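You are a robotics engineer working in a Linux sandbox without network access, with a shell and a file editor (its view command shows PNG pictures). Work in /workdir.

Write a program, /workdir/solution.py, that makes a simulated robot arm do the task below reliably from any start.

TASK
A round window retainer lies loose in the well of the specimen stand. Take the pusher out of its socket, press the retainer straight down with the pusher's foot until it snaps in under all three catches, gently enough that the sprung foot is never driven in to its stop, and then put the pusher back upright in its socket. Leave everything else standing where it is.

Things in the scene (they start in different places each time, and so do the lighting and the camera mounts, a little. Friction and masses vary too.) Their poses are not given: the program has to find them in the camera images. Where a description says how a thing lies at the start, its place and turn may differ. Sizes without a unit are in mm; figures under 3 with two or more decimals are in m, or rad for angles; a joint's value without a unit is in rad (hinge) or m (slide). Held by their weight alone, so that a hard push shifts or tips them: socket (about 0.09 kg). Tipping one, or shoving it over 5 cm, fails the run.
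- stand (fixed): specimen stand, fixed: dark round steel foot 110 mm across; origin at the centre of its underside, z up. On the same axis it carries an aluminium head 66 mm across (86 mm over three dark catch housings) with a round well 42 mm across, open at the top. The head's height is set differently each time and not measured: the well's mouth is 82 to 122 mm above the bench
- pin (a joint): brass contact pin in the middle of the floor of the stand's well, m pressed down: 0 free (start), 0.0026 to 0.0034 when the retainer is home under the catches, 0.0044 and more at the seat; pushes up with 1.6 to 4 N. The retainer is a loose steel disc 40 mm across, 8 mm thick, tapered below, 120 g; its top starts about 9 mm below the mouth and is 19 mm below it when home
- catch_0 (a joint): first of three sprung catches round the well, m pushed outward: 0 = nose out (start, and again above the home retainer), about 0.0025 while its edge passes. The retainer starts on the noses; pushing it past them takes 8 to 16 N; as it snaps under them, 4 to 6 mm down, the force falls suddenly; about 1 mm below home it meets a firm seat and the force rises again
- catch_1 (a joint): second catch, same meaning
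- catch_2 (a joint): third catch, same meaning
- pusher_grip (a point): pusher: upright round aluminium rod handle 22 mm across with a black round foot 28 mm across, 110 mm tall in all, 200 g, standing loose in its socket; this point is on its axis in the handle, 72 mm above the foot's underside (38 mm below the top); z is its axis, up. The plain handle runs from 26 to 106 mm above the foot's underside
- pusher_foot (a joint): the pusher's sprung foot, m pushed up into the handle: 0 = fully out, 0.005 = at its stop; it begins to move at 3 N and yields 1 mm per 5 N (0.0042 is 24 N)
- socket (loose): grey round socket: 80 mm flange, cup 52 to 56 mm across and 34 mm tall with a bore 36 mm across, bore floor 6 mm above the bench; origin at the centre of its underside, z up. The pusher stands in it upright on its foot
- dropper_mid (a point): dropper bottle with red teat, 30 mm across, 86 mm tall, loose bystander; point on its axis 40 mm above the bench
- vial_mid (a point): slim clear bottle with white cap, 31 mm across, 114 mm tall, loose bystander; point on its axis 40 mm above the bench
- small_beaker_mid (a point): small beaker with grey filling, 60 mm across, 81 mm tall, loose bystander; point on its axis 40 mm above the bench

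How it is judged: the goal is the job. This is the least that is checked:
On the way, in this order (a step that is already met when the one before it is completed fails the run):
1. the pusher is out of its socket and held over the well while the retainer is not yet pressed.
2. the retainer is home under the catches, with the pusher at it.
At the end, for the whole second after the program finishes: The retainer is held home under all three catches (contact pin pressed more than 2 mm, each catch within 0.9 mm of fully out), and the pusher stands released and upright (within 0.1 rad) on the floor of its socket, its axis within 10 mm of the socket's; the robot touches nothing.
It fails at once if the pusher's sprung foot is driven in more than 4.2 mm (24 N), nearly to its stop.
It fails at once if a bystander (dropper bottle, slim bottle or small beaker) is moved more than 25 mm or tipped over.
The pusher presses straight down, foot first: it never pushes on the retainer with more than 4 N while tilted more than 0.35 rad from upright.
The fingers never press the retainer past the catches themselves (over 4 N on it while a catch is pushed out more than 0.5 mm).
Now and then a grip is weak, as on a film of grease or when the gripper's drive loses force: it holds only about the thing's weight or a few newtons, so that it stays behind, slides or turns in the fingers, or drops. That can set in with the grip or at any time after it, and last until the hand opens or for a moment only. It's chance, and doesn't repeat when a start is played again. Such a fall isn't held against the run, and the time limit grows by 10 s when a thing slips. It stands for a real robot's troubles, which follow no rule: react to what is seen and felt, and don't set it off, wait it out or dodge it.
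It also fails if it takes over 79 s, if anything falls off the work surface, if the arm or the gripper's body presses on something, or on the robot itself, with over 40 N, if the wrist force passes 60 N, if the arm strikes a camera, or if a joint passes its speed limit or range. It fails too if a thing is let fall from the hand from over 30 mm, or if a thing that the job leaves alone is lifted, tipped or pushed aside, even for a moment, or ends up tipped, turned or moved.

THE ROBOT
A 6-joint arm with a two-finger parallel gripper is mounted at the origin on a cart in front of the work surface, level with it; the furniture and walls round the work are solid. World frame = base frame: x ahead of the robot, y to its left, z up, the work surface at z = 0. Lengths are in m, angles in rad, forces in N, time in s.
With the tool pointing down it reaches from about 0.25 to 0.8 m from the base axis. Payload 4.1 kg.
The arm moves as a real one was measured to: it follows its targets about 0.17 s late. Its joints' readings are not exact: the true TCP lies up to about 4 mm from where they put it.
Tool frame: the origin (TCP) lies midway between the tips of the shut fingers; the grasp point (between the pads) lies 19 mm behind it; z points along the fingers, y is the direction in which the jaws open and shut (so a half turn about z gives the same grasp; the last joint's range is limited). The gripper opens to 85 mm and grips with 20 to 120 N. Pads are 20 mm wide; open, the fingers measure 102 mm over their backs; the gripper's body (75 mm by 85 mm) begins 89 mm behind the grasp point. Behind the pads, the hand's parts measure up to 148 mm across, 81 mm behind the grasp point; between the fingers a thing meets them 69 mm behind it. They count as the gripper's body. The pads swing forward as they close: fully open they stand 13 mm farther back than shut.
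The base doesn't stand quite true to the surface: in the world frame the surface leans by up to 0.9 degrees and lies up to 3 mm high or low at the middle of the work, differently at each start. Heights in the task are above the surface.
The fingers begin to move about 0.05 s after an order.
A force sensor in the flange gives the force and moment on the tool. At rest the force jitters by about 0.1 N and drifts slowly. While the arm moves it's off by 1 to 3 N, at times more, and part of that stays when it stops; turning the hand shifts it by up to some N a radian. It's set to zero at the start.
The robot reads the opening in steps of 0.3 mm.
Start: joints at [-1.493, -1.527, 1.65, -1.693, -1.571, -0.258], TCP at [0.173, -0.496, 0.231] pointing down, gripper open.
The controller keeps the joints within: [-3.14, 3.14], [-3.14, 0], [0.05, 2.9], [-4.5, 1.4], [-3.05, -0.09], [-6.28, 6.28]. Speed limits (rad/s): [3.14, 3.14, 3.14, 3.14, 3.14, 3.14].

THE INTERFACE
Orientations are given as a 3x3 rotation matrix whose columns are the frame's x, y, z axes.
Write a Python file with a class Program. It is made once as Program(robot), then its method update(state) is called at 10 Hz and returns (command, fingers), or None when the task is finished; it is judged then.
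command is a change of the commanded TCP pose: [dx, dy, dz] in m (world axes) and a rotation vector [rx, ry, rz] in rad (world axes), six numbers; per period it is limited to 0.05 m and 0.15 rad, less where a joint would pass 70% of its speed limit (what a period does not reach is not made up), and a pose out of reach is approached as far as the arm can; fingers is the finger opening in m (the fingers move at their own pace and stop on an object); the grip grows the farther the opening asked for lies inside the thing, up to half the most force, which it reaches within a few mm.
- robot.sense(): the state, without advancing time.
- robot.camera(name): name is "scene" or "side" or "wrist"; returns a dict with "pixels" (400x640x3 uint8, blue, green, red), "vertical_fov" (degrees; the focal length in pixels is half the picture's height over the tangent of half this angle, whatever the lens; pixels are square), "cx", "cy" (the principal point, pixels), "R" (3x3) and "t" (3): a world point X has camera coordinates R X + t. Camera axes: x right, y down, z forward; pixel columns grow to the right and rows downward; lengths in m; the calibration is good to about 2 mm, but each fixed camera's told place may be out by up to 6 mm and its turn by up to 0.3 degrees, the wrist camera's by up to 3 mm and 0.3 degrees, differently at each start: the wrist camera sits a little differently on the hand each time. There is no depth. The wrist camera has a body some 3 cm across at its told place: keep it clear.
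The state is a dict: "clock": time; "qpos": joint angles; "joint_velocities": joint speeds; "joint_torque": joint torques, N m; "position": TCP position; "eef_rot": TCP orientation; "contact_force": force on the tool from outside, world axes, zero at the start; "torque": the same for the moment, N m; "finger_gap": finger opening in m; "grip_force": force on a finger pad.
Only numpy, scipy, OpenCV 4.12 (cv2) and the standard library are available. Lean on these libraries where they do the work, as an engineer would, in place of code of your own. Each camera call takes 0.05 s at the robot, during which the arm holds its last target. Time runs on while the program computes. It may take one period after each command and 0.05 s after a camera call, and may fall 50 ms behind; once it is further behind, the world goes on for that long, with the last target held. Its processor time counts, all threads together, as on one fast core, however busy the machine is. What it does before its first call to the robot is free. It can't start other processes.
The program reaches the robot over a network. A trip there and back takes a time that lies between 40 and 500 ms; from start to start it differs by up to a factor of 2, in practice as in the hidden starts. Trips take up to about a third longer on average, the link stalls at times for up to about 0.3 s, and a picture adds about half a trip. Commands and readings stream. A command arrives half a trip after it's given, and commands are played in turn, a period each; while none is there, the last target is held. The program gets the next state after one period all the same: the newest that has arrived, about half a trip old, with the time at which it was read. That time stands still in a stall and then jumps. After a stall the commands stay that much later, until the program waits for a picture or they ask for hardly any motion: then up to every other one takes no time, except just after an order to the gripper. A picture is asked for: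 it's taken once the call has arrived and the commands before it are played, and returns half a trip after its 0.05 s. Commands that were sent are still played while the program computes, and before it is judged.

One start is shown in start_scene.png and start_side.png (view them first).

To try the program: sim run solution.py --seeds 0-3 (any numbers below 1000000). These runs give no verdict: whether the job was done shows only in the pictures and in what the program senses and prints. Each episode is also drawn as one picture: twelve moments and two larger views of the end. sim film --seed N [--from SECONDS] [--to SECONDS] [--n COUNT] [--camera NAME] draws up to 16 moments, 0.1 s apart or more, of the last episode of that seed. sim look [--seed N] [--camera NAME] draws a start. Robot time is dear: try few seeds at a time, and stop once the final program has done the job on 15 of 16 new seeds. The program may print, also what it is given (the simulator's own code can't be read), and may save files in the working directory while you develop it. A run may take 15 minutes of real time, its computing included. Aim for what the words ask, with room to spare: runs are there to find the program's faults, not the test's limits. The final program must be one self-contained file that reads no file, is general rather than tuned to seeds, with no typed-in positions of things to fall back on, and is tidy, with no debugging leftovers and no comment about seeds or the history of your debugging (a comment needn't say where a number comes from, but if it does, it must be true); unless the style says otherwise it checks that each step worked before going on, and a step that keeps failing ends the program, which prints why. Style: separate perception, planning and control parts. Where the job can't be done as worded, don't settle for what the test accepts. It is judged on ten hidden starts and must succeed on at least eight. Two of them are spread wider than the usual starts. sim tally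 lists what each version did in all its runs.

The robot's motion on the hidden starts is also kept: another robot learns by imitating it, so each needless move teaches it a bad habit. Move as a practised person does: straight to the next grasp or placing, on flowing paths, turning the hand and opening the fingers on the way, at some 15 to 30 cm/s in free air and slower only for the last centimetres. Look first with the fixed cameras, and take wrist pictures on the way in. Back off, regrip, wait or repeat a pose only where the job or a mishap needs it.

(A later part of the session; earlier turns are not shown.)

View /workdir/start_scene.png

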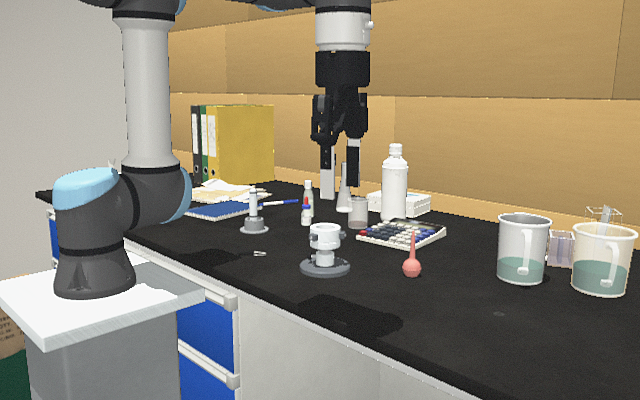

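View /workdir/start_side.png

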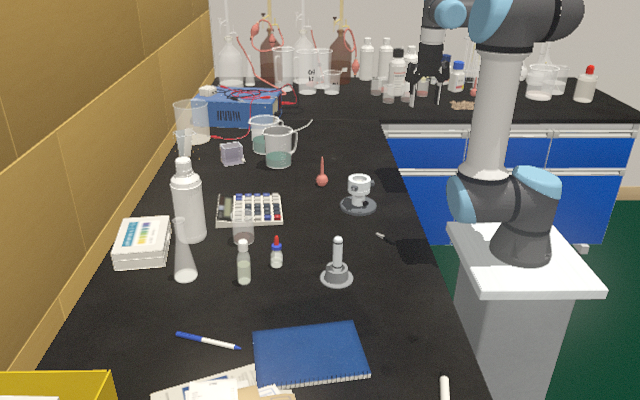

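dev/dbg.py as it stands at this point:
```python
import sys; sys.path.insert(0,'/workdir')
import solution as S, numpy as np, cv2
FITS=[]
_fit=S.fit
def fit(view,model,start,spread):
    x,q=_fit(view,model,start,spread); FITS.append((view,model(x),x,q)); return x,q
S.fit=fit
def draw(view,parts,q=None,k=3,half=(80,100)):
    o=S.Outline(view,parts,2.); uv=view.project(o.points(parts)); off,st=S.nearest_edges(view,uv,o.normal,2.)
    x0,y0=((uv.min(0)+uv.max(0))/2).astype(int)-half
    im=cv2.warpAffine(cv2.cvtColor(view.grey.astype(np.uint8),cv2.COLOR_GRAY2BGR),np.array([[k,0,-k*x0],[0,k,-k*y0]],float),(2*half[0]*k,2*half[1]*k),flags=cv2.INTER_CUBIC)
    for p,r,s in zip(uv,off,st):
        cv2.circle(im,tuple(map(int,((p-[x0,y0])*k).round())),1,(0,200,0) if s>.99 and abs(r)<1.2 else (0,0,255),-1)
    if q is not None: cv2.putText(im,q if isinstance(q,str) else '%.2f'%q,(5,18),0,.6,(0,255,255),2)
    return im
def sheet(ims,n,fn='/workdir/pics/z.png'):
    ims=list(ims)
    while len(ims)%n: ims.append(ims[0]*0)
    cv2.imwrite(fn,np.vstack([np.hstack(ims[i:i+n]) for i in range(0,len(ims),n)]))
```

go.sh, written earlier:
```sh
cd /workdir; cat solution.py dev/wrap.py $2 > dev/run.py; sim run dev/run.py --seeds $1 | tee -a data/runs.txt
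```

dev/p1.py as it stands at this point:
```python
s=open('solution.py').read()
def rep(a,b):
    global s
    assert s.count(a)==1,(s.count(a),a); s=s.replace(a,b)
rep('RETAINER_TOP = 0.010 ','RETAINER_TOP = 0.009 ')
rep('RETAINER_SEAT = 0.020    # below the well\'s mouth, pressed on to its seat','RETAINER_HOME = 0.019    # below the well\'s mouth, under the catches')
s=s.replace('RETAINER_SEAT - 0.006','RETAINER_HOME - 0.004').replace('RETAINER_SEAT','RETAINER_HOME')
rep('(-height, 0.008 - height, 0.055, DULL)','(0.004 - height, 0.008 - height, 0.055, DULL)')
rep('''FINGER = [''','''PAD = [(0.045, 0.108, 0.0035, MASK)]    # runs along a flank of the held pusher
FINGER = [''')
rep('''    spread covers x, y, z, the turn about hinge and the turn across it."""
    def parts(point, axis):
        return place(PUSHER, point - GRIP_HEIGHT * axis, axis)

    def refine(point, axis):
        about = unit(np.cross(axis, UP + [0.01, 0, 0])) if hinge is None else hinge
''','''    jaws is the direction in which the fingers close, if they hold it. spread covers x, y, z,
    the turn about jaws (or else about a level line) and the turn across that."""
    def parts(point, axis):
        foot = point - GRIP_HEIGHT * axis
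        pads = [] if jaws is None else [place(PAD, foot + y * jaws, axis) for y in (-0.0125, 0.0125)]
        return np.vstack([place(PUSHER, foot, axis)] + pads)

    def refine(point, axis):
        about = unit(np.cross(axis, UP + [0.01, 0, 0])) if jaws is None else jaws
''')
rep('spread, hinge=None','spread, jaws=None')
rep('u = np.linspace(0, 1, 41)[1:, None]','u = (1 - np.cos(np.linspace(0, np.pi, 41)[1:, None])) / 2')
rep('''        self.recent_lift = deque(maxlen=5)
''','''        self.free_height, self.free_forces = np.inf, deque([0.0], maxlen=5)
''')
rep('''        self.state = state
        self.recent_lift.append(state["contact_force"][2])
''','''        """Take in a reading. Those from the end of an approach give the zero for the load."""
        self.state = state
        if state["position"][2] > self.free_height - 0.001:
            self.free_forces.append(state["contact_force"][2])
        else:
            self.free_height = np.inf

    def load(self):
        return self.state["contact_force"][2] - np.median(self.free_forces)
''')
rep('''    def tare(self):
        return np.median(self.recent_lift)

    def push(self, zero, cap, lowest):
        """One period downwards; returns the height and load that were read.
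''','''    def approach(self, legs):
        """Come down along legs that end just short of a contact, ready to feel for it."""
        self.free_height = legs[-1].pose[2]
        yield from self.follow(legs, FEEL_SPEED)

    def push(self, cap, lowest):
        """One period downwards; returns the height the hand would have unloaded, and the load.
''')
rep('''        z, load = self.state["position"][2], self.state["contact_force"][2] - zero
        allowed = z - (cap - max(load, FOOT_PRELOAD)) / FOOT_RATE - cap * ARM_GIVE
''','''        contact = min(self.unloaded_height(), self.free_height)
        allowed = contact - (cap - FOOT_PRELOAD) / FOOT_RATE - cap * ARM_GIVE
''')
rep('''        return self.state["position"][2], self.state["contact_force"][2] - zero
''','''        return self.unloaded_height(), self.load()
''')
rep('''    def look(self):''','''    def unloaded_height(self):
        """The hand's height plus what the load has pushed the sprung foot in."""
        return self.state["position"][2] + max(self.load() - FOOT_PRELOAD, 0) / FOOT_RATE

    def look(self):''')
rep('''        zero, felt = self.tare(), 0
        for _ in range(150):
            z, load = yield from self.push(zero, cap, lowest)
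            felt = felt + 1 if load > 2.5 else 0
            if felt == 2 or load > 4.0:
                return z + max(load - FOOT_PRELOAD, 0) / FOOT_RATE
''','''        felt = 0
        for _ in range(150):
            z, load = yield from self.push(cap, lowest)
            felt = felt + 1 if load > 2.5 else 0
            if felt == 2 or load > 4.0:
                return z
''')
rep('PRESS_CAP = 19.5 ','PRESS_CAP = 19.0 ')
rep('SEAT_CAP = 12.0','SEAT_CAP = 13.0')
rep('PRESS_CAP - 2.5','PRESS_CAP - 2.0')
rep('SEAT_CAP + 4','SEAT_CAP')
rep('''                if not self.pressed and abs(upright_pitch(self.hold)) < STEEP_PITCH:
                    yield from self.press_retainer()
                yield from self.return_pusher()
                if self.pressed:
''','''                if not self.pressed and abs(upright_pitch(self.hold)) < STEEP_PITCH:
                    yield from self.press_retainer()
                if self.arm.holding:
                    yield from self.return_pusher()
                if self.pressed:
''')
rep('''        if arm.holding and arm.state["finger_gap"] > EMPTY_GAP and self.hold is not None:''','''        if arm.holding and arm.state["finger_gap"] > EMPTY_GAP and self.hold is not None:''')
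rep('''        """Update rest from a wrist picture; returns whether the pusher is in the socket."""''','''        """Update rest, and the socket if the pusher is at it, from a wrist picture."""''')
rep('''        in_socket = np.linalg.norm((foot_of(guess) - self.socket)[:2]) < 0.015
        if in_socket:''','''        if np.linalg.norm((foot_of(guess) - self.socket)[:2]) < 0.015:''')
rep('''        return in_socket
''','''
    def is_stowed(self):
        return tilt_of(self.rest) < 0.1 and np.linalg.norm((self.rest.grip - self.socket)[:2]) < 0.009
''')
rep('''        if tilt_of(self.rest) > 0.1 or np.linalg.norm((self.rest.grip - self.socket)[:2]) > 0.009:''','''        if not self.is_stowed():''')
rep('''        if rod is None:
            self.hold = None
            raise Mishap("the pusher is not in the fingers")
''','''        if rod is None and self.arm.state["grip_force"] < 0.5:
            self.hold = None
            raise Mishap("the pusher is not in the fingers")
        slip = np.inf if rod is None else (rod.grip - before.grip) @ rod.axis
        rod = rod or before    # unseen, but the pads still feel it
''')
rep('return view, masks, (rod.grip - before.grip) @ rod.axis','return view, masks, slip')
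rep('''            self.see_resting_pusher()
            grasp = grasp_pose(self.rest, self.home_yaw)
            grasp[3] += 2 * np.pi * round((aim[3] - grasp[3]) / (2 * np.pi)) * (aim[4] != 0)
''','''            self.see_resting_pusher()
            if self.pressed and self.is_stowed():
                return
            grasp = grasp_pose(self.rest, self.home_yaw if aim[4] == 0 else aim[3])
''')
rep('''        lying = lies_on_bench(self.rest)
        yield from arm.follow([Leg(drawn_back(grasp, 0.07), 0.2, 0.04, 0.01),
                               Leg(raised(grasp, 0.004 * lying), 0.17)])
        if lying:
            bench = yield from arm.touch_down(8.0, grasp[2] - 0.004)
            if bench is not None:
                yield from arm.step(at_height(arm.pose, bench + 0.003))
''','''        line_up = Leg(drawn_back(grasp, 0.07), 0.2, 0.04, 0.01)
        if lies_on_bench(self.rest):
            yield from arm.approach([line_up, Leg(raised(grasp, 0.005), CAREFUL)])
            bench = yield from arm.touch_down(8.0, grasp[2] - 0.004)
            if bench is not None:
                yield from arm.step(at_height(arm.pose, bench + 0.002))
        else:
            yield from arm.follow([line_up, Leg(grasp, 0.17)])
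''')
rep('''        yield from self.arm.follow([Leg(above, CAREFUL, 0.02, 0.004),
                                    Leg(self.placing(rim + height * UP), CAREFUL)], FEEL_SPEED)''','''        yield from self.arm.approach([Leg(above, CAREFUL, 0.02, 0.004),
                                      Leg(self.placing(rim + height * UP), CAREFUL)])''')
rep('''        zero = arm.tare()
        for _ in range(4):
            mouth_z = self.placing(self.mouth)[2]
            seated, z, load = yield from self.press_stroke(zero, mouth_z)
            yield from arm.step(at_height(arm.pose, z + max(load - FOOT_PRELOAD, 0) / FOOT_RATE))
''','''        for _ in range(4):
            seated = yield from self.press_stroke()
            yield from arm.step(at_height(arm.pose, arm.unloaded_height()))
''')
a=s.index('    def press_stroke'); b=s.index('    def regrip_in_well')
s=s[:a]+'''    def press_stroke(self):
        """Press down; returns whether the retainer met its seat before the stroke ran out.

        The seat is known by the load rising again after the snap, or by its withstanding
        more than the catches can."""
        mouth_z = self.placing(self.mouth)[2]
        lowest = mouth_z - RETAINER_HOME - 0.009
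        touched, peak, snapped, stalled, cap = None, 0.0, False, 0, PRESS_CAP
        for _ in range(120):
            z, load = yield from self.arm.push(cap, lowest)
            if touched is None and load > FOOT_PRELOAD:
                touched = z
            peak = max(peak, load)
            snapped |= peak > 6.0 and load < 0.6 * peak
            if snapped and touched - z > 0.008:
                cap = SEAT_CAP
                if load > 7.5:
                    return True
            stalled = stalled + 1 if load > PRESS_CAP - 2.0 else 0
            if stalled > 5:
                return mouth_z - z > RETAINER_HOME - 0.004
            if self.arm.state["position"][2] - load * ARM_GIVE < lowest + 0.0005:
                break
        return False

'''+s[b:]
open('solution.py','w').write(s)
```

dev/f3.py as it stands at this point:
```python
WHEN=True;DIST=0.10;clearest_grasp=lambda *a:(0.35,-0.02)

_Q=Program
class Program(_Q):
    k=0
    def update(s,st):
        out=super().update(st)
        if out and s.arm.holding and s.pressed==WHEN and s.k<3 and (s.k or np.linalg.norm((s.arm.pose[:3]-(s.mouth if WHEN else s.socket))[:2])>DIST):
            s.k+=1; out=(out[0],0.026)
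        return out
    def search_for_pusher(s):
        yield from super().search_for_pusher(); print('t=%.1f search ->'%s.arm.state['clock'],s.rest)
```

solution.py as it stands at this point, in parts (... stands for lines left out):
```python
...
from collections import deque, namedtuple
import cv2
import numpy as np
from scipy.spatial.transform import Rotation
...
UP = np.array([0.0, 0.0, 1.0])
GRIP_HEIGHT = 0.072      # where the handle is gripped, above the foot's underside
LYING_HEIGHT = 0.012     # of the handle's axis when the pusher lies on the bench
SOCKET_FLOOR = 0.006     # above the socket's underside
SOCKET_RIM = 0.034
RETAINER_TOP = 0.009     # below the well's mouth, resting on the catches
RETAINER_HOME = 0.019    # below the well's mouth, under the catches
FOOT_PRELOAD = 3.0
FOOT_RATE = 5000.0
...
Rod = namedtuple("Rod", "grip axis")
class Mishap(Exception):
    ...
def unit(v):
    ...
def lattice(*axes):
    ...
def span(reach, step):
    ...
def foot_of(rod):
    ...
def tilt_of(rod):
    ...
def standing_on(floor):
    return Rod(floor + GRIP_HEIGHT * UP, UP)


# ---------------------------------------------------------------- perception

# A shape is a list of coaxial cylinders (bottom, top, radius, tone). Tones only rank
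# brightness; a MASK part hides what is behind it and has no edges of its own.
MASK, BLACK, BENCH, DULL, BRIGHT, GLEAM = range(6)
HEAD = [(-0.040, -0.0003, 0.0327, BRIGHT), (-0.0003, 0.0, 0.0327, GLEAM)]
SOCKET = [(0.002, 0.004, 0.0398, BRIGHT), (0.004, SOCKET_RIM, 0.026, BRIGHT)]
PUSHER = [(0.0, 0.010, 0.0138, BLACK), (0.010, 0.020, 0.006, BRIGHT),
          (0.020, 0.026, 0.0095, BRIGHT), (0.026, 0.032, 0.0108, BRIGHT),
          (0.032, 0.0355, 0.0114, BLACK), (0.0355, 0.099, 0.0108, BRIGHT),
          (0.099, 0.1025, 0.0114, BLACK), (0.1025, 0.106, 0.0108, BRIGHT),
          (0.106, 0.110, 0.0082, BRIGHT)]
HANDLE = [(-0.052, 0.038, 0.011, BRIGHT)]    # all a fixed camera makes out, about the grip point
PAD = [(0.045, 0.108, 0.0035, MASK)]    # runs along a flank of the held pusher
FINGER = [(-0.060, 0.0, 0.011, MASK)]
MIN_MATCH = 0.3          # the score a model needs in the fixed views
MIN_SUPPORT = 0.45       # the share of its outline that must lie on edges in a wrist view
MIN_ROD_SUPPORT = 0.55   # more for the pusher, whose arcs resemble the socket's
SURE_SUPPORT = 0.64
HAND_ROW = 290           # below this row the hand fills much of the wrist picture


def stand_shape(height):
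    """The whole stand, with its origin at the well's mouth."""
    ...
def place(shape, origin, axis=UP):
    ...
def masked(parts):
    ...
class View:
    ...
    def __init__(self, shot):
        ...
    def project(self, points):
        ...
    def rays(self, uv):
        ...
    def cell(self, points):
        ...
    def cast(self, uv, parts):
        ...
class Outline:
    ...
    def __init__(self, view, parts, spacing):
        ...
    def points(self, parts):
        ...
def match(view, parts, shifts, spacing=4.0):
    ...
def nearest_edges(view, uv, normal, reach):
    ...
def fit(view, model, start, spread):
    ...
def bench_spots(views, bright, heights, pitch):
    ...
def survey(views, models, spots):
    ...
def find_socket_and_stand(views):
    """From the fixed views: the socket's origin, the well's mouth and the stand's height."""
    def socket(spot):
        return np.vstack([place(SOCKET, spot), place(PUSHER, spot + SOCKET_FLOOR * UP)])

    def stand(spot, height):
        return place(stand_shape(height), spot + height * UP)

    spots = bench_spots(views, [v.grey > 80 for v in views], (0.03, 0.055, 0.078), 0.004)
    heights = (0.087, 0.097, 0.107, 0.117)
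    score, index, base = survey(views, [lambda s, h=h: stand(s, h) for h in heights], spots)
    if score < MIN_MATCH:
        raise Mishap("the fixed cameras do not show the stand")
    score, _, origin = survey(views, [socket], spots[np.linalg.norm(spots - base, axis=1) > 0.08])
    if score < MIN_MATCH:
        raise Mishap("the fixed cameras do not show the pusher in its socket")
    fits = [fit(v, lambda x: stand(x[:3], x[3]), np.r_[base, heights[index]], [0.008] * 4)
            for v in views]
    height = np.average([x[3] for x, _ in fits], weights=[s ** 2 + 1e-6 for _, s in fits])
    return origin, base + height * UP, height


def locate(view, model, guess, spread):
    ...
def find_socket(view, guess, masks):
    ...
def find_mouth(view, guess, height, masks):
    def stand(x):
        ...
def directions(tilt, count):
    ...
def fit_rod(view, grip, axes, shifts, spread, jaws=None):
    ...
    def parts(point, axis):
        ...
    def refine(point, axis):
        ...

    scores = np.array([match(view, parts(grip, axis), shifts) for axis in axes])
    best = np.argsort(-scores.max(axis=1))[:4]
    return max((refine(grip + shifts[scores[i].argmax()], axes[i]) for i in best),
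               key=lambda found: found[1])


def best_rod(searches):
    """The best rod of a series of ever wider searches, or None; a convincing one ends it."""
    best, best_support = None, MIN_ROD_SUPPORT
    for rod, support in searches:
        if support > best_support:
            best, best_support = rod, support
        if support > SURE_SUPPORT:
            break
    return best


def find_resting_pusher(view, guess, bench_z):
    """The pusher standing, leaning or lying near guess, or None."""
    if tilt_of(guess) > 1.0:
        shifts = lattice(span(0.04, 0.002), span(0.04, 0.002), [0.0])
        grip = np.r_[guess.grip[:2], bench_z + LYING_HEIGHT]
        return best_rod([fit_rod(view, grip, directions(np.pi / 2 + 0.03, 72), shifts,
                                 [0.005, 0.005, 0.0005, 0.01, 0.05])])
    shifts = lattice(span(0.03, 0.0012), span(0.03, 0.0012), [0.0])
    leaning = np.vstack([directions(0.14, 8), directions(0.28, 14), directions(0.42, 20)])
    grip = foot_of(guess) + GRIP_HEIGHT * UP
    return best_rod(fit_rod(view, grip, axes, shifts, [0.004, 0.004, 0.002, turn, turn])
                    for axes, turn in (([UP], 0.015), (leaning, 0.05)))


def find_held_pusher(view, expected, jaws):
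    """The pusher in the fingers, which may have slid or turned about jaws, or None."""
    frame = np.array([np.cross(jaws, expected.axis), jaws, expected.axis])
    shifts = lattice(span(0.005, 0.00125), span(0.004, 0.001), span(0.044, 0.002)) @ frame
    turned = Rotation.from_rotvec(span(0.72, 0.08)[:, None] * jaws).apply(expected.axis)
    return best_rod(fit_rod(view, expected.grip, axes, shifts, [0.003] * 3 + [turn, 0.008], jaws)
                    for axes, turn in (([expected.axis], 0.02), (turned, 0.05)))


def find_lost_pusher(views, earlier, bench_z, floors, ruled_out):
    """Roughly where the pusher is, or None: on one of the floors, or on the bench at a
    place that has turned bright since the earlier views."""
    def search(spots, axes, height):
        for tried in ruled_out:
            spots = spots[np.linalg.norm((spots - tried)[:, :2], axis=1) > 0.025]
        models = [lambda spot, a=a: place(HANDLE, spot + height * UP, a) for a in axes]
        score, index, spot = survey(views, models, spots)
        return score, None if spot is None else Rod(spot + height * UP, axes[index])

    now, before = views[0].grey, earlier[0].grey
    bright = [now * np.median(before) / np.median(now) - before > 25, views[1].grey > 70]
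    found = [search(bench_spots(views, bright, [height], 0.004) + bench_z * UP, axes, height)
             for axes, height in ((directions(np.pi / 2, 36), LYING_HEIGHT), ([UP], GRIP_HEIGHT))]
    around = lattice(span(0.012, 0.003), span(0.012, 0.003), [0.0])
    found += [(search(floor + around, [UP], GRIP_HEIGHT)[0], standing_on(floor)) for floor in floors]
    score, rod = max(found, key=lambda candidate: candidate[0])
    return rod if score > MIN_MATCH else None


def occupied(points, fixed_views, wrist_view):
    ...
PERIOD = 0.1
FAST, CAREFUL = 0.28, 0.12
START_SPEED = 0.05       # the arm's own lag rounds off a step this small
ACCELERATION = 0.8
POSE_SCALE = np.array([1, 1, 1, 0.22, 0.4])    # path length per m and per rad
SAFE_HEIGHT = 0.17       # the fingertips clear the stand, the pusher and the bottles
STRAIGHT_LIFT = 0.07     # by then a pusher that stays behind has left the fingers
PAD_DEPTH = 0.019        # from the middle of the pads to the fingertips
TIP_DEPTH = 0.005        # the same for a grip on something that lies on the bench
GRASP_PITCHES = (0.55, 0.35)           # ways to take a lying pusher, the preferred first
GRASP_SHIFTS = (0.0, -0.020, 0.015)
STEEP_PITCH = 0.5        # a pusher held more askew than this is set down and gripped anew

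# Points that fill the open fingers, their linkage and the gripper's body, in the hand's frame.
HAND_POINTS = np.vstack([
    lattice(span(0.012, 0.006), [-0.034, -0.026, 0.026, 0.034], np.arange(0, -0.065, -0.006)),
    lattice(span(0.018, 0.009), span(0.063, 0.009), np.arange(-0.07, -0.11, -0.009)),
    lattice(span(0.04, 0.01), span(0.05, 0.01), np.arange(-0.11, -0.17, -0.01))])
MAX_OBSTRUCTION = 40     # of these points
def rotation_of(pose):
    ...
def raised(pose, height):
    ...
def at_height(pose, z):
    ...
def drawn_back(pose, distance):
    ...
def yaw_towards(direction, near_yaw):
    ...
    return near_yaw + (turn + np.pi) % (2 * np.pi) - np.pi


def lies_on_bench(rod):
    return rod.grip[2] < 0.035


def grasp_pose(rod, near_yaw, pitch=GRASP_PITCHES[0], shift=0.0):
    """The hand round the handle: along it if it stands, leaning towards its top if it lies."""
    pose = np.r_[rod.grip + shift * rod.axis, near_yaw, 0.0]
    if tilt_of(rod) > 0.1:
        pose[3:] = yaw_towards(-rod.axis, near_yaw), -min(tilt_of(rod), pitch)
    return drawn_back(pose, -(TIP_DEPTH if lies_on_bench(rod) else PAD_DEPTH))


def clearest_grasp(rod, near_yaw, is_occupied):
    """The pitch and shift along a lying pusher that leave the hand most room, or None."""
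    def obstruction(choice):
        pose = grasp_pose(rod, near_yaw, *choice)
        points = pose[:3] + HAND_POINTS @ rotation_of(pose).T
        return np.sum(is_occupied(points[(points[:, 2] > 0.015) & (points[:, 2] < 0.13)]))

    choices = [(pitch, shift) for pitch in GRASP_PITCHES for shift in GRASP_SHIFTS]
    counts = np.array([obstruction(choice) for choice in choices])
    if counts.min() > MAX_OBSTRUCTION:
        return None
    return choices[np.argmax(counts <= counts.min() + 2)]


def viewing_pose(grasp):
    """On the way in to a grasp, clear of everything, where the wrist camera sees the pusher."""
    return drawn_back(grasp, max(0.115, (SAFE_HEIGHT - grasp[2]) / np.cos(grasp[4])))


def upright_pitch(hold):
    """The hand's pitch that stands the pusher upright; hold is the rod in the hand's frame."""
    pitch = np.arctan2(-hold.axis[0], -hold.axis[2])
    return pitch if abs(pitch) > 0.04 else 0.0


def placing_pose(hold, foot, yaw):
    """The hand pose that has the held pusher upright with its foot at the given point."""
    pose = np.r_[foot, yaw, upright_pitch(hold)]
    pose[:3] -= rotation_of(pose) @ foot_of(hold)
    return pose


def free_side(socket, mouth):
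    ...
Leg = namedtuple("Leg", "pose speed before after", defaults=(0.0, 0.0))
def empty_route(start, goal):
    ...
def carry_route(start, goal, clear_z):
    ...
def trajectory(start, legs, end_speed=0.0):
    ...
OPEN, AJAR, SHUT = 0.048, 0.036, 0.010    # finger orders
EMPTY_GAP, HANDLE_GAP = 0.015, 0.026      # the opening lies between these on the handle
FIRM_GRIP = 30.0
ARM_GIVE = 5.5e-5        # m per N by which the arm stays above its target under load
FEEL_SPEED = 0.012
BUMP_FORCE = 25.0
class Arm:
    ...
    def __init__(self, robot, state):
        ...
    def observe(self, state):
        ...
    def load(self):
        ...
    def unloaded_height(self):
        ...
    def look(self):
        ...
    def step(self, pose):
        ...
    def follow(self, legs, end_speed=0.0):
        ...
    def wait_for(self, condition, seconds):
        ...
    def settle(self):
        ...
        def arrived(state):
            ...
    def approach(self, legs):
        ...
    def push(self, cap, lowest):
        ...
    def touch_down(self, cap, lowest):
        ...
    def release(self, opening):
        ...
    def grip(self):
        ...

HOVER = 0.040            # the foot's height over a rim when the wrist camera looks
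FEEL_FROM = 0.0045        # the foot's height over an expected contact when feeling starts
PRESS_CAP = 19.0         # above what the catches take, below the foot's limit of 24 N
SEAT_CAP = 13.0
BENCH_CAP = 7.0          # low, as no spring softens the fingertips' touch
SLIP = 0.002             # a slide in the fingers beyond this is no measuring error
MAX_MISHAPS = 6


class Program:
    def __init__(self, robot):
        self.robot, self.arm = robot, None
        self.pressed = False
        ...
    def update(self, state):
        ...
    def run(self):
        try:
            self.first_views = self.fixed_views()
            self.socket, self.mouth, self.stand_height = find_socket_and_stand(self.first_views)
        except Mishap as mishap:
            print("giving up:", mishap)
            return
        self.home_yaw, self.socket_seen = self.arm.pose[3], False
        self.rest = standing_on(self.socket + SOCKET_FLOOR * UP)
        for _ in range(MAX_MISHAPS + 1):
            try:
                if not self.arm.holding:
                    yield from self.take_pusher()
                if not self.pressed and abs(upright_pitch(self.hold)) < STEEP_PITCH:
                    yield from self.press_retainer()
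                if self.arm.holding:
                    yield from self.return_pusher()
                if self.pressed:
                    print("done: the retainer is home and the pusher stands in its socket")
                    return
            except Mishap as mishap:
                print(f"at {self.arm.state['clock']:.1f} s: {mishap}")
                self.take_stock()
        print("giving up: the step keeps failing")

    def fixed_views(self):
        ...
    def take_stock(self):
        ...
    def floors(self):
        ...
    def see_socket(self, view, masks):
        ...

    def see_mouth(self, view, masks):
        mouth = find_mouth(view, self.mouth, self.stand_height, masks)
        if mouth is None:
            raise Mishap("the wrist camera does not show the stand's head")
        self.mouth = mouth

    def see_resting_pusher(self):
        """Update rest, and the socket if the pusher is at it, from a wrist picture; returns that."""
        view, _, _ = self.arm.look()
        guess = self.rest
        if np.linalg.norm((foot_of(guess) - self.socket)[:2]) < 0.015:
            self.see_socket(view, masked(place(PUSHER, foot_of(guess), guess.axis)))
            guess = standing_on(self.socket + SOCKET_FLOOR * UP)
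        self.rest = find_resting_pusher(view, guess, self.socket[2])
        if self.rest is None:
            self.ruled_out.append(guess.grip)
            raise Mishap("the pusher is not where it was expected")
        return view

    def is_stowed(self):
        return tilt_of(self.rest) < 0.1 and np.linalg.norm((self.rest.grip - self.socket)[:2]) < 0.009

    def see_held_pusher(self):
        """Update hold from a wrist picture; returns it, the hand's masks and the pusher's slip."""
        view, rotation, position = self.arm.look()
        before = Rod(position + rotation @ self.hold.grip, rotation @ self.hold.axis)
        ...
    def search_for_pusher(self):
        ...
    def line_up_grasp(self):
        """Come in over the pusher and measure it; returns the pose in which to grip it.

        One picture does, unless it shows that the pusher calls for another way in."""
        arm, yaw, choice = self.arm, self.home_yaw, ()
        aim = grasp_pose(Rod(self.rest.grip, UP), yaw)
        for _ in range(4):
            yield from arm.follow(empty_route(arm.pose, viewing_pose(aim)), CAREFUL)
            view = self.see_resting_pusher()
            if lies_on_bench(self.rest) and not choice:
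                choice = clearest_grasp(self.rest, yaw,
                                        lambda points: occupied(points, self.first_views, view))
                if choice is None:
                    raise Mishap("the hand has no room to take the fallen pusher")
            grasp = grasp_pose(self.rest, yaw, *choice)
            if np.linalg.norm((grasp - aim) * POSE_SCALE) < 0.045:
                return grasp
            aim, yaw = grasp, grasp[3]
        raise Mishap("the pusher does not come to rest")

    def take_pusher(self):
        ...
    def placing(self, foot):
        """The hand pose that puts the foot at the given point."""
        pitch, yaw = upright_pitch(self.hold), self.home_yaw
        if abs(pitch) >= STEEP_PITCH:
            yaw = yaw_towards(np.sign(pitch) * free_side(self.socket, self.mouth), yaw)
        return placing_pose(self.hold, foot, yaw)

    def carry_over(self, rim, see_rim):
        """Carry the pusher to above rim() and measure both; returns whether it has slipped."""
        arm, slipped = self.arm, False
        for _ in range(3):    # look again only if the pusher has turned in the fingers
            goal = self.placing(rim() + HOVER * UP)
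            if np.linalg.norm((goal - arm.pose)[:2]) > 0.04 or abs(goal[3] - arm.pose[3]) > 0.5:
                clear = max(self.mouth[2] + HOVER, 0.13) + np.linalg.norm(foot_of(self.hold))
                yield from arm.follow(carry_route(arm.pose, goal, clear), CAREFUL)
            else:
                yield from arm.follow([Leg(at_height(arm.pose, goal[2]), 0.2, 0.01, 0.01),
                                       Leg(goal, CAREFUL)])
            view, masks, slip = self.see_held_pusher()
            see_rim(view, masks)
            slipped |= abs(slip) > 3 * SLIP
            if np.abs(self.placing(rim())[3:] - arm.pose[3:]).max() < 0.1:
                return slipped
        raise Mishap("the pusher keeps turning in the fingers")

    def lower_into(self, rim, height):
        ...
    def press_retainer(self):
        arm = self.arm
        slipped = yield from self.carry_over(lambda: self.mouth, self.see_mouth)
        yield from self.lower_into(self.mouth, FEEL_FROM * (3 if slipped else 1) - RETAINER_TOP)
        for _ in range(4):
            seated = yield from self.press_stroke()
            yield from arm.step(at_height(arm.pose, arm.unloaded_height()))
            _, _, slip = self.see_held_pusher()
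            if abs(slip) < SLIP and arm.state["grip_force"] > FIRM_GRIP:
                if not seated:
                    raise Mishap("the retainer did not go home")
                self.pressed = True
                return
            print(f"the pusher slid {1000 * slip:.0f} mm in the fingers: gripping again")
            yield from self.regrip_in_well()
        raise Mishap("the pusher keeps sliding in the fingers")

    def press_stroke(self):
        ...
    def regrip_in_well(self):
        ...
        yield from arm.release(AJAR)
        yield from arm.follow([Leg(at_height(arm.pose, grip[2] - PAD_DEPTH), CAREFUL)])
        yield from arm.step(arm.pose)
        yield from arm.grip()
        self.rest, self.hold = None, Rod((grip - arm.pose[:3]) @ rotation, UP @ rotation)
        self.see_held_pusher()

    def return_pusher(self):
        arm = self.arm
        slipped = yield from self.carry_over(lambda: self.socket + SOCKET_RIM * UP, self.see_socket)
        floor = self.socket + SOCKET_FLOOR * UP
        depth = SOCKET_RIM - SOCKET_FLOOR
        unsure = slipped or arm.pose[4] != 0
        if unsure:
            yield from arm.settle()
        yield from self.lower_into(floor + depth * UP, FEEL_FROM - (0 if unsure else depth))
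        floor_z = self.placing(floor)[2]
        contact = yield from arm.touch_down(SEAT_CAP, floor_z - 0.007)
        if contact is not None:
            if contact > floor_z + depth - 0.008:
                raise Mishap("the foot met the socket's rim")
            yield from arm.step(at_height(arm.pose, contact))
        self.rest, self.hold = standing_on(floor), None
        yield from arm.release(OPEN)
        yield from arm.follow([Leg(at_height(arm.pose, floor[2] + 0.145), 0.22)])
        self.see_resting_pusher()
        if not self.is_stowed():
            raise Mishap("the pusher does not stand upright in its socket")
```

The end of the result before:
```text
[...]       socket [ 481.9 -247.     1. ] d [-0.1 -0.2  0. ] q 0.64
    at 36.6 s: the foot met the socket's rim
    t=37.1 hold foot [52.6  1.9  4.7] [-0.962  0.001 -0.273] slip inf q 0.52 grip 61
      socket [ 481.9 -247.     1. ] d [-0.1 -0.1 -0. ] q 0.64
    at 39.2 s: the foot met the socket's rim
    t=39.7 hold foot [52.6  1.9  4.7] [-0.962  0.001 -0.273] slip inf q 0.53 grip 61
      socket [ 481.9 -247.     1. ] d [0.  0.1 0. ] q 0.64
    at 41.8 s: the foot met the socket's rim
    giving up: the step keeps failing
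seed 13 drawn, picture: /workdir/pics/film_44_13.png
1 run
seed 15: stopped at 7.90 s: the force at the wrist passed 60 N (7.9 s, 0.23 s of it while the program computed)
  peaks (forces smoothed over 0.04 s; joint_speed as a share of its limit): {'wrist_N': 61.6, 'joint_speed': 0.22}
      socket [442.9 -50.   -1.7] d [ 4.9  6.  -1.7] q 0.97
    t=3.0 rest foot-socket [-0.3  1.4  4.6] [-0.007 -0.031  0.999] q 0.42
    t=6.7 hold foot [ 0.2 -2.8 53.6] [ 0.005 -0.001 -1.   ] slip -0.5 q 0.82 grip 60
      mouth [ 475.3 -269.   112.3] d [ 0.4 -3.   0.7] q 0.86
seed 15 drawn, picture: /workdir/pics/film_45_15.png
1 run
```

```bash
cd /workdir; cat > dev/t13.py <<'E'
from dbg import *
import pickle,glob
fs=sorted(glob.glob('data/r_*')); ims=[]
log,pics,fits=pickle.load(open(fs[-1],'rb')); print([round(float(f[3]),2) for f in fits])
v=S.View(pics[3][1]); ims.append(draw(v,fits[3][1],fits[3][3],8,(40,45)))
for fn,idx in ((fs[-2],(10,11)),('data/r_1799217917454332447.pkl',(8,))):
    log,pics,fits=pickle.load(open(fn,'rb'))
    for i in idx:
        k0,k1=pics[i][3],pics[i+1][3]; F=fits[k0:k1]; print([round(float(f[3]),2) for f in F]); v=S.View(pics[i][1]); b=max(F[:-1],key=lambda f:f[3])
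        if i!=10: ims+=[draw(v,b[1],b[3],2,(160,180)),draw(v,F[-1][1],F[-1][3],4,(80,90))]
sheet(ims,3)
E
python3 dev/t13.py
```

View /workdir/pics/z.png

```text
[0.92, 0.8, 0.97, 0.58, 0.38, 0.5, 0.36, 0.42, 0.82, 0.86]
[0.5, 0.51, 0.51, 0.43, 0.53, 0.39]
[0.57, 0.55, 0.56, 0.55, 0.54, 0.66]
[0.69, 0.54]
```

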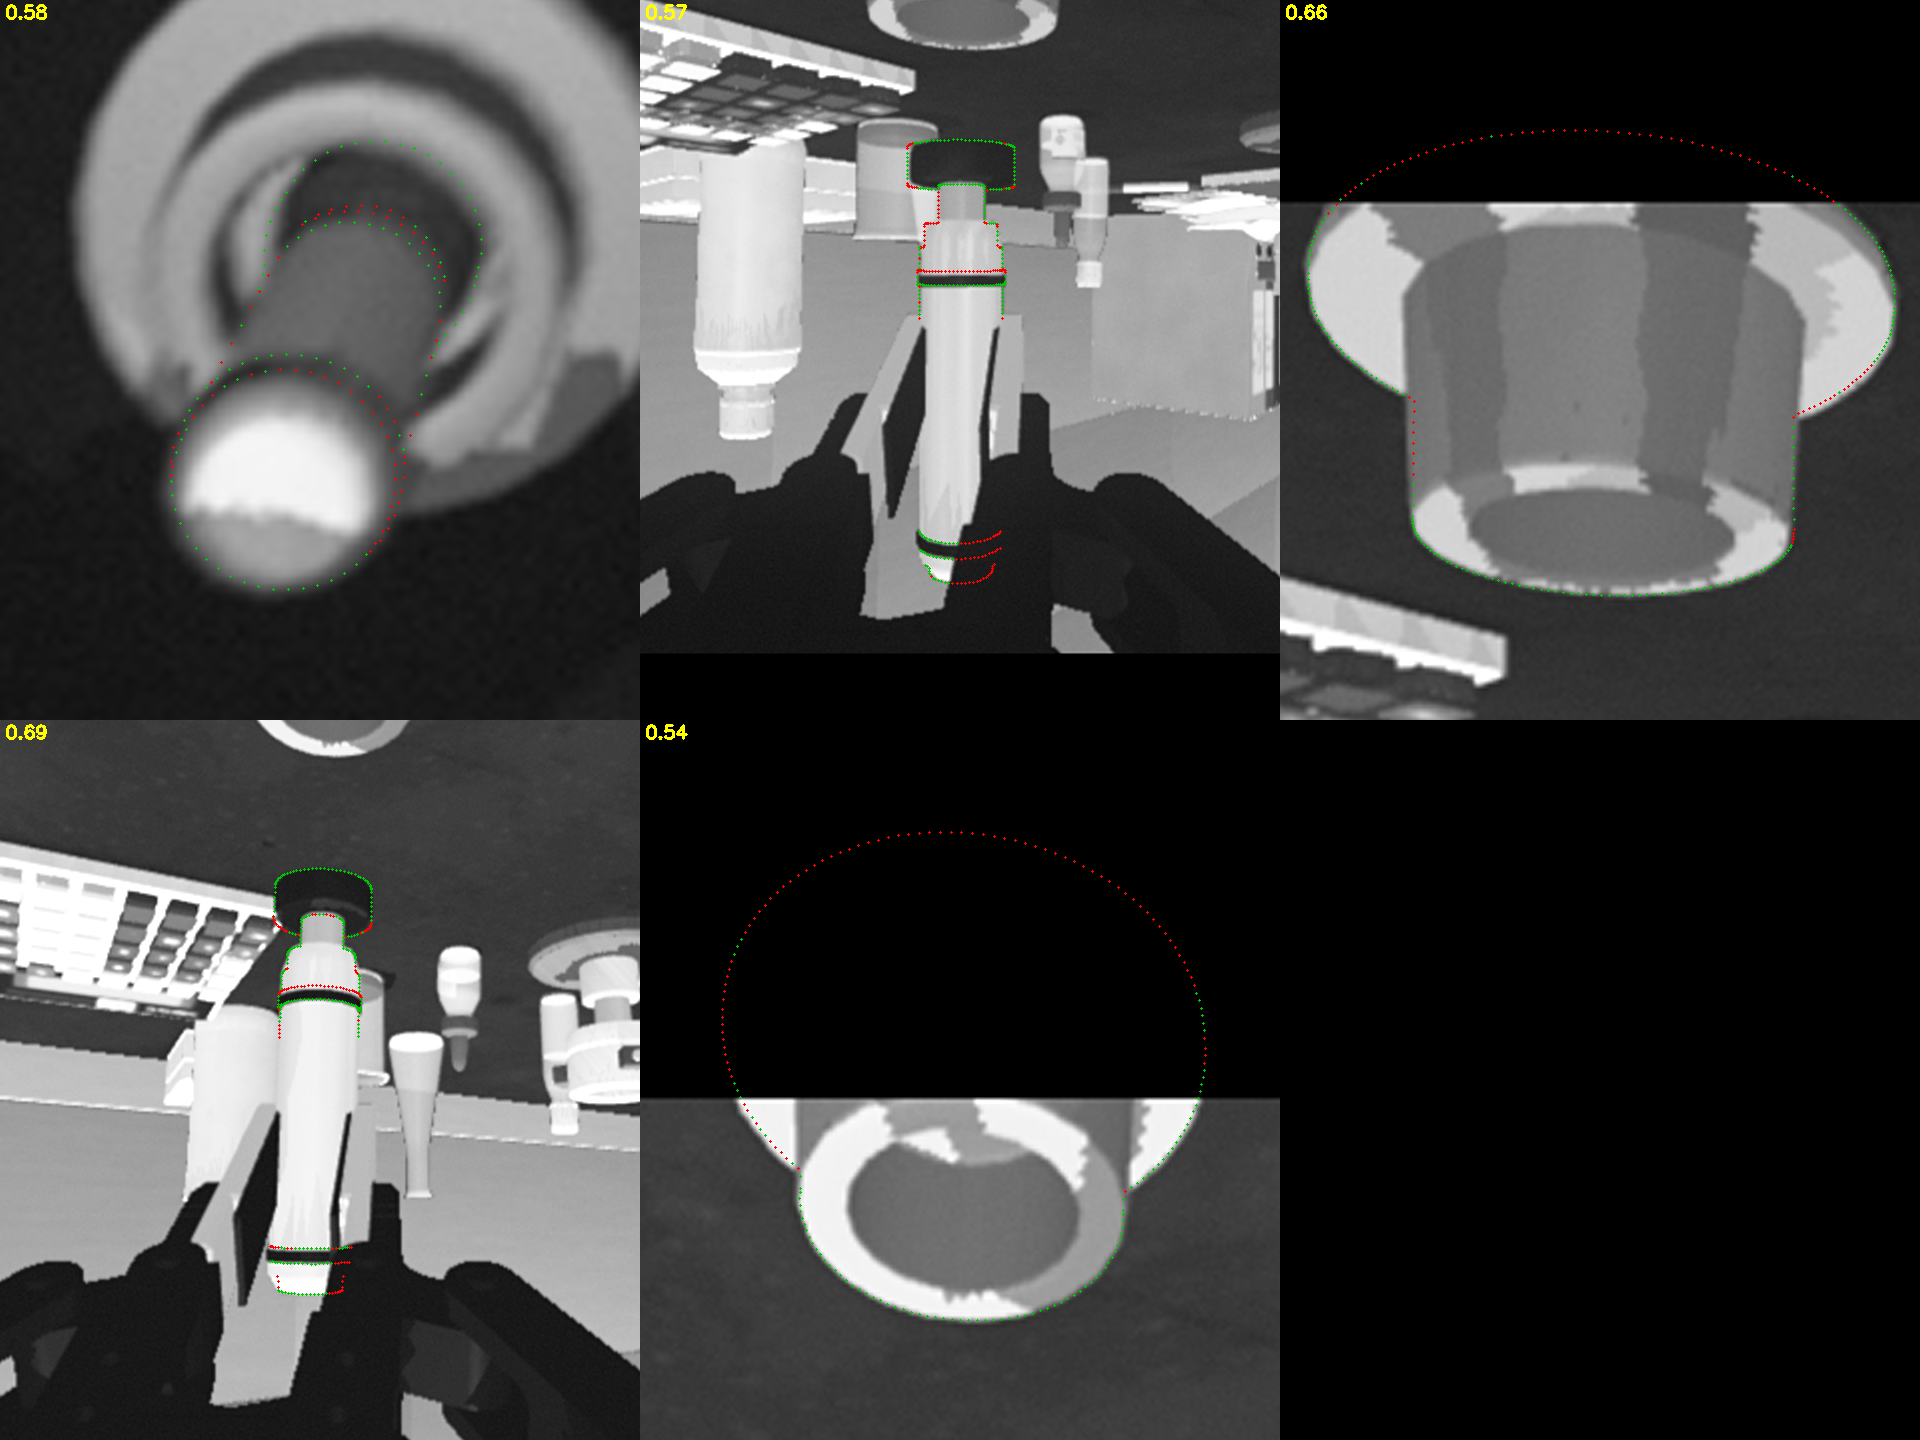

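```bash
cd /workdir; cat > dev/p9.py <<'E'
exec(open('dev/p1.py').read().split("rep('RETAINER_TOP")[0])
rep('(0.026, 0.032, 0.0108','(0.026, 0.0327, 0.0108'); rep('(0.032, 0.0355,','(0.0327, 0.0355,')
rep('''GRASP_PITCHES = (0.55, 0.35)           # ways to take a lying pusher, the preferred first
GRASP_SHIFTS = (0.0, -0.020, 0.015)
''','''GRASP_PITCH = 0.55       # the hand's lean when it takes a lying pusher
GRASP_SHIFTS = (0.0, -0.012, 0.015, -0.022)    # along its handle, the preferred first
''')
rep('pitch=GRASP_PITCHES[0], shift=0.0','shift=0.0'); rep('-min(tilt_of(rod), pitch)','-min(tilt_of(rod), GRASP_PITCH)')
a=s.index('def clearest_grasp'); b=s.index('def viewing_pose')
s=s[:a]+'''def clearest_shift(rod, is_occupied):
    """The shift along a lying pusher that leaves the hand most room, or None if none does."""
    def obstruction(shift):
        pose = grasp_pose(rod, 0.0, shift)
        points = pose[:3] + HAND_POINTS @ rotation_of(pose).T
        return np.sum(is_occupied(points[(points[:, 2] > 0.015) & (points[:, 2] < 0.13)]))

    counts = np.array([obstruction(shift) for shift in GRASP_SHIFTS])
    if counts.min() > MAX_OBSTRUCTION:
        return None
    return GRASP_SHIFTS[np.argmax(counts <= counts.min() + 5)]


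'''+s[b:]
rep('arm, yaw, choice = self.arm, self.home_yaw, ()','arm, yaw, shift = self.arm, self.home_yaw, None')
rep('''            if lies_on_bench(self.rest) and not choice:
                choice = clearest_grasp(self.rest, yaw,
                                        lambda points: occupied(points, self.first_views, view))
                if choice is None:''','''            if lies_on_bench(self.rest) and shift is None:
                shift = clearest_shift(self.rest, lambda p: occupied(p, self.first_views, view))
                if shift is None:''')
rep('grasp_pose(self.rest, yaw, *choice)','grasp_pose(self.rest, yaw, shift or 0.0)')
rep('viewing_pose(aim)), CAREFUL)','viewing_pose(aim)))'); rep('carry_route(arm.pose, goal, clear), CAREFUL)','carry_route(arm.pose, goal, clear))')
rep('''def best_rod(searches):''','''def best_rod(searches, least_support):''')
rep('None, MIN_ROD_SUPPORT','None, least_support')
a=s.index('def find_resting_pusher'); b=s.index('def find_lost_pusher')
s=s[:a]+'''def find_resting_pusher(view, guess, bench_z):
    """The pusher standing, leaning or lying near guess, or None."""
    if tilt_of(guess) > 1.0:
        grip = np.r_[guess.grip[:2], bench_z + LYING_HEIGHT]
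        shifts = lattice(span(0.04, 0.002), span(0.04, 0.002), [0.0])
        options = [(directions(np.pi / 2 + 0.03, 72), [0.005, 0.005, 0.0005, 0.01, 0.05])]
    else:
        grip = foot_of(guess) + GRIP_HEIGHT * UP
        shifts = lattice(span(0.03, 0.0012), span(0.03, 0.0012), [0.0])
        leaning = np.vstack([directions(0.14, 8), directions(0.28, 14), directions(0.42, 20)])
        options = [([UP], [0.004, 0.004, 0.002, 0.015, 0.015]),
                   (leaning, [0.004, 0.004, 0.002, 0.05, 0.05])]
    return best_rod((fit_rod(view, grip, axes, shifts, spread) for axes, spread in options),
                    MIN_REST_SUPPORT)


def find_held_pusher(view, expected, jaws):
    """The pusher in the fingers, which may have slid or turned about jaws, or None."""
    frame = np.array([np.cross(jaws, expected.axis), jaws, expected.axis])
    shifts = lattice(span(0.005, 0.00125), span(0.004, 0.001), span(0.044, 0.002)) @ frame
    turned = Rotation.from_rotvec(span(0.72, 0.08)[:, None] * jaws).apply(expected.axis)
    return best_rod((fit_rod(view, expected.grip, axes, shifts, [0.003] * 3 + [turn, 0.008], jaws)
                     for axes, turn in (([expected.axis], 0.02), (turned, 0.05))), MIN_SUPPORT)


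'''+s[b:]
rep("MIN_ROD_SUPPORT = 0.55   # more for the pusher, whose arcs resemble the socket's","MIN_REST_SUPPORT = 0.55  # more for the loose pusher, whose arcs resemble the socket's")
a=s.index('    def see_resting_pusher'); b=s.index('    def is_stowed')
s=s[:a]+'''    def see_resting_pusher(self):
        """Update rest, and the socket if the pusher is at it; returns the wrist picture."""
        guess = self.rest
        for _ in range(2):    # the first picture may be blurred by the arm's motion
            view, _, _ = self.arm.look()
            if np.linalg.norm((foot_of(guess) - self.socket)[:2]) < 0.015:
                self.see_socket(view, masked(place(PUSHER, foot_of(guess), guess.axis)))
                guess = standing_on(self.socket + SOCKET_FLOOR * UP)
            self.rest = find_resting_pusher(view, guess, self.socket[2])
            if self.rest is not None:
                return view
        self.ruled_out.append(guess.grip)
        raise Mishap("the pusher is not where it was expected")

'''+s[b:]
rep('''            see_rim(view, masks)
''','''            if not is_steep(self.hold):    # the camera looks past the rim if the hand leans far
                see_rim(view, masks)
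''')
rep('''def placing_pose(''','''def is_steep(hold):
    return abs(upright_pitch(hold)) > STEEP_PITCH


def placing_pose(''')
rep('abs(upright_pitch(self.hold)) < STEEP_PITCH','not is_steep(self.hold)')
rep('''        pitch, yaw = upright_pitch(self.hold), self.home_yaw
        if abs(pitch) >= STEEP_PITCH:
            yaw = yaw_towards(np.sign(pitch) * free_side(self.socket, self.mouth), yaw)
''','''        yaw = self.home_yaw
        if is_steep(self.hold):
            lean = np.sign(upright_pitch(self.hold))
            yaw = yaw_towards(lean * free_side(self.socket, self.mouth), yaw)
''')
rep('''        slipped = yield from self.carry_over(lambda: self.mouth, self.see_mouth)
''','''        slipped = yield from self.carry_over(lambda: self.mouth, self.see_mouth)
        if is_steep(self.hold):
            raise Mishap("the pusher has turned too far in the fingers to press with")
''')
a=s.index('    def return_pusher')
s=s[:a]+'''    def enter_socket(self, feel_from_rim):
        """Lower the foot on to the socket's floor, feeling about for the bore if it misses."""
        arm, depth = self.arm, SOCKET_RIM - SOCKET_FLOOR
        turn = Rotation.from_euler("z", arm.pose[3])
        for ahead, aside in BORE_SEARCH:
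            rim = self.socket + turn.apply([ahead, aside, SOCKET_RIM])
            rim_z = self.placing(rim)[2]
            if feel_from_rim:
                yield from arm.settle()
            yield from self.lower_into(rim, 1.5 * FEEL_FROM if feel_from_rim else FEEL_FROM - depth)
            contact = yield from arm.touch_down(SEAT_CAP, rim_z - depth - 0.008)
            if contact is None:    # a weak grip lets the handle slide before a load builds up
                return
            yield from arm.step(at_height(arm.pose, contact))
            if contact < rim_z - 0.010:
                return
            yield from arm.follow([Leg(raised(arm.pose, 0.012), CAREFUL)])
            feel_from_rim = True
        raise Mishap("the foot does not go into the socket")

    def return_pusher(self):
        arm = self.arm
        slipped = yield from self.carry_over(lambda: self.socket + SOCKET_RIM * UP, self.see_socket)
        yield from self.enter_socket(slipped or arm.pose[4] != 0)
        self.rest, self.hold = standing_on(self.socket + SOCKET_FLOOR * UP), None
        yield from arm.release(OPEN)
        yield from arm.follow([Leg(at_height(arm.pose, self.socket[2] + 0.15), 0.22)])
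        self.see_resting_pusher()
        if not self.is_stowed():
            raise Mishap("the pusher does not stand upright in its socket")
'''
rep('MAX_MISHAPS = 6','BORE_SEARCH = ((0, 0), (0.004, 0), (-0.004, 0), (0, 0.004), (0, -0.004))\nMAX_MISHAPS = 6')
rep('v.grey > 80','v.grey > 75')
open('solution.py','w').write(s)
E
python3 dev/p9.py; (echo "WHEN=True;DIST=0.10"; cat dev/f_drop.py) > dev/f3.py
cat > dev/f_stay.py <<'E'

_Q=Program
class Program(_Q):
    lift=0
    def update(s,st):
        if s.pressed and s.lift<11:
            st=dict(st); s.lift+=1; st['finger_gap']=.02; st['grip_force']=60.
        out=super().update(st)
        if out and s.pressed and s.lift<8: out=(out[0],0.026)
        return out
E
(bash dev/go.sh 13 dev/f3.py; bash dev/go.sh 15 dev/f_stay.py; bash dev/go.sh 23-25 dev/f1.py ) | grep -v -E "pkl|printed|stroke True"
```

```text
seed 13: ran (38.0 s, 0.8 s of it while the program computed)
  peaks (forces smoothed over 0.04 s; joint_speed as a share of its limit): {'wrist_N': 21.35, 'joint_speed': 0.64}
      socket [ 481.4 -250.8   -0.7] d [-0.6  1.2 -0.7] q 1.00
    t=2.8 rest foot-socket [-1.1 -0.2  6.4] [ 0.008 -0.002  1.   ] q 0.85
    t=6.8 hold foot [-0.5  1.5 52.7] [-0.003  0.001 -1.   ] slip 0.3 q 0.91 grip 60
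      mouth [484.8 102.7 116.5] d [3.4 9.5 6.7] q 0.88
    t=10.3 hold foot [-0.8  1.7 52.6] [-0.    -0.001 -1.   ] slip 0.1 q 0.91 grip 61
    at 12.3 s: the pusher slipped out of the fingers
    t=12.3 search -> Rod(grip=array([ 0.414     , -0.052     ,  0.01132478]), axis=array([8.66025404e-01, 5.00000000e-01, 6.12323400e-17]))
    t=13.9 rest foot-socket [-21.5 227.9  14.3] [-0.84  -0.541 -0.032] q 0.59
    t=16.6 rest foot-socket [-19.2 225.9  13.9] [-0.839 -0.544 -0.026] q 0.54
    t=28.7 hold foot [64.4  1.2 29.9] [-0.89   0.005 -0.456] slip -1.3 q 0.73 grip 61
      socket [ 4.820e+02 -2.469e+02  2.000e-01] d [0.6 3.8 0.9] q 0.66
    t=36.3 rest foot-socket [ 0.8 -1.7  8.1] [ 0.005 -0.01   1.   ] q 0.68
    done: the retainer is home and the pusher stands in its socket
seed 13 drawn, picture: /workdir/pics/film_46_13.png
1 run
seed 15: ran (31.27 s, 3.05 s of it while the program computed)
  peaks (forces smoothed over 0.04 s; joint_speed as a share of its limit): {'wrist_N': 8.32, 'joint_speed': 0.4}
      socket [442.4 -50.1  -3.8] d [ 4.4  5.9 -3.8] q 0.99
    t=3.2 rest foot-socket [-0.7  0.3  4.6] [-0.005 -0.022  1.   ] q 0.70
    t=6.7 hold foot [ 0.1 -2.6 51.3] [ 0.004 -0.003 -1.   ] slip 1.7 q 0.81 grip 59
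      mouth [ 475.1 -267.8  111.8] d [-3.3 -5.6  0.2] q 0.85
    t=10.1 hold foot [-0.1 -2.4 50.5] [ 0.01  -0.003 -1.   ] slip 0.9 q 0.91 grip 60
    at 11.7 s: the pusher slipped out of the fingers
    at 13.9 s: the pusher is not where it was expected
    at 17.4 s: the pusher is not where it was expected
    at 20.0 s: the pusher is not where it was expected
    at 22.6 s: the pusher is not where it was expected
    at 25.7 s: the pusher is not where it was expected
    at 28.8 s: the pusher is not where it was expected
    giving up: the step keeps failing
seed 15 drawn, picture: /workdir/pics/film_47_15.png
1 run
seed 23: ran (23.47 s, 0.24 s of it while the program computed)
  peaks (forces smoothed over 0.04 s; joint_speed as a share of its limit): {'wrist_N': 10.51, 'joint_speed': 0.26}
      socket [422.3 104.3   1.6] d [-3.7  0.3  1.6] q 0.97
    t=3.8 rest foot-socket [0.5 1.1 6.4] [-0.006  0.006  1.   ] q 0.86
    at 7.2 s: the pusher slipped out of the fingers
    t=7.2 search -> Rod(grip=array([0.45      , 0.028     , 0.07356959]), axis=array([0., 0., 1.]))
    t=9.0 rest foot-socket [ 23.8 -78.3   0.8] [-0.006  0.01   1.   ] q 0.66
    t=12.4 hold foot [ 0.8  0.3 52.9] [-0.012  0.001 -1.   ] slip 0.1 q 0.90 grip 61
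      mouth [ 495.3 -130.1  101.2] d [-3.  -2.4  6.5] q 0.92
    t=15.9 hold foot [ 0.4  0.4 53. ] [-0.008  0.001 -1.   ] slip -0.1 q 0.95 grip 62
    t=18.2 hold foot [ 0.8  0.3 53.2] [-0.013  0.001 -1.   ] slip -0.2 q 0.92 grip 61
      socket [422.4 104.3   1.8] d [0.1 0.  0.3] q 1.00
      socket [422.4 104.3   1.8] d [-0.1  0.  -0. ] q 1.00
    t=21.7 rest foot-socket [-0.2 -0.1  6.8] [-0.006  0.006  1.   ] q 0.82
    done: the retainer is home and the pusher stands in its socket
seed 24: ran (24.89 s, 0.43 s of it while the program computed)
  peaks (forces smoothed over 0.04 s; joint_speed as a share of its limit): {'wrist_N': 16.92, 'joint_speed': 0.19}
      socket [ 401.3 -276.6   -3.6] d [ 3.3 -0.6 -3.6] q 1.00
    t=2.2 rest foot-socket [-1.9  1.8  4.1] [-0.01  -0.011  1.   ] q 0.82
    at 5.4 s: the pusher slipped out of the fingers
    t=5.4 search -> Rod(grip=array([ 0.45      , -0.192     ,  0.06841593]), axis=array([0., 0., 1.]))
    t=6.8 rest foot-socket [48.5 73.3 -2. ] [-0.008 -0.005  1.   ] q 0.33
    t=10.4 hold foot [-1.4 -2.3 52.6] [-0.002 -0.001 -1.   ] slip 0.4 q 0.88 grip 55
      mouth [575.7  -6.6  98.6] d [ 2.4 10.   5. ] q 0.94
    t=14.8 hold foot [-1.7 -2.3 43.5] [ 0.008 -0.    -1.   ] slip 9.1 q 0.78 grip 60
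    the pusher slid 9 mm in the fingers: gripping again
    t=15.9 hold foot [-1.2 -2.4 52.9] [ 0.025  0.    -1.   ] slip 0.2 q 0.88 grip 62
    t=17.7 hold foot [-1.2 -2.2 52.2] [ 0.028 -0.    -1.   ] slip 0.7 q 0.80 grip 63
    t=20.0 hold foot [-1.2 -2.4 52.5] [ 0.027  0.001 -1.   ] slip -0.3 q 0.90 grip 61
      socket [ 401.3 -276.6   -3. ] d [0.1 0.  0.6] q 1.00
      socket [ 401.3 -276.9   -1.7] d [-0.  -0.3  1.4] q 1.00
    t=23.3 rest foot-socket [ 0.1 -0.5  4.4] [-0.005 -0.015  1.   ] q 0.80
    done: the retainer is home and the pusher stands in its socket
seed 25: ran (50.13 s, 1.24 s of it while the program computed)
  peaks (forces smoothed over 0.04 s; joint_speed as a share of its limit): {'wrist_N': 15.19, 'joint_speed': 0.47}
      socket [545.  -86.6  -0. ] d [ 7.   9.4 -0. ] q 0.94
    t=3.4 rest foot-socket [-0.3  1.8  5.6] [0.006 0.007 1.   ] q 0.82
    at 6.8 s: the pusher is not in the fingers
    t=6.8 search -> Rod(grip=array([ 0.462     , -0.128     ,  0.01197618]), axis=array([-1.8369702e-16, -1.0000000e+00,  6.1232340e-17]))
    t=9.1 rest foot-socket [-92.4 -99.9  14.7] [-0.036  0.999 -0.036] q 0.49
    t=11.0 rest foot-socket [ -90.2 -102.1   14.4] [-0.037  0.999 -0.033] q 0.53
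    t=22.9 hold foot [62.8 -0.5 28.7] [-0.894 -0.009 -0.448] slip 0.6 q 0.65 grip 61
      socket [545.8 -81.7   4.3] d [0.8 4.9 4.3] q 0.68
    t=31.6 rest foot-socket [-1.  -4.   7.5] [-0.002  0.027  1.   ] q 0.70
      socket [ 5.477e+02 -7.740e+01  2.000e-01] d [ 1.9  4.3 -4.1] q 0.99
    t=35.4 rest foot-socket [-1.6  0.1  5.3] [ 0.004 -0.008  1.   ] q 0.76
    t=38.8 hold foot [-0.  -1.5 53.6] [-0.01  -0.003 -1.   ] slip -0.6 q 0.89 grip 60
      mouth [ 522.1 -236.2  121.1] d [-2.9 -1.6  6.6] q 0.95
    t=42.7 hold foot [-0.3 -1.4 53.9] [-0.009 -0.005 -1.   ] slip -0.3 q 0.92 grip 61
    t=44.7 hold foot [-0.1 -1.5 53.8] [-0.011 -0.003 -1.   ] slip 0.1 q 0.90 grip 60
      socket [ 5.475e+02 -7.710e+01  1.000e-01] d [-0.2  0.3 -0.1] q 1.00
      socket [ 5.474e+02 -7.710e+01  2.000e-01] d [-0.   0.   0.1] q 1.00
    t=48.3 rest foot-socket [ 0.4 -0.6  5.9] [0.006 0.007 1.   ] q 0.81
    done: the retainer is home and the pusher stands in its socket
seed 23 drawn, picture: /workdir/pics/film_50_23.png
seed 24 drawn, picture: /workdir/pics/film_50_24.png
seed 25 drawn, picture: /workdir/pics/film_50_25.png
3 run
```

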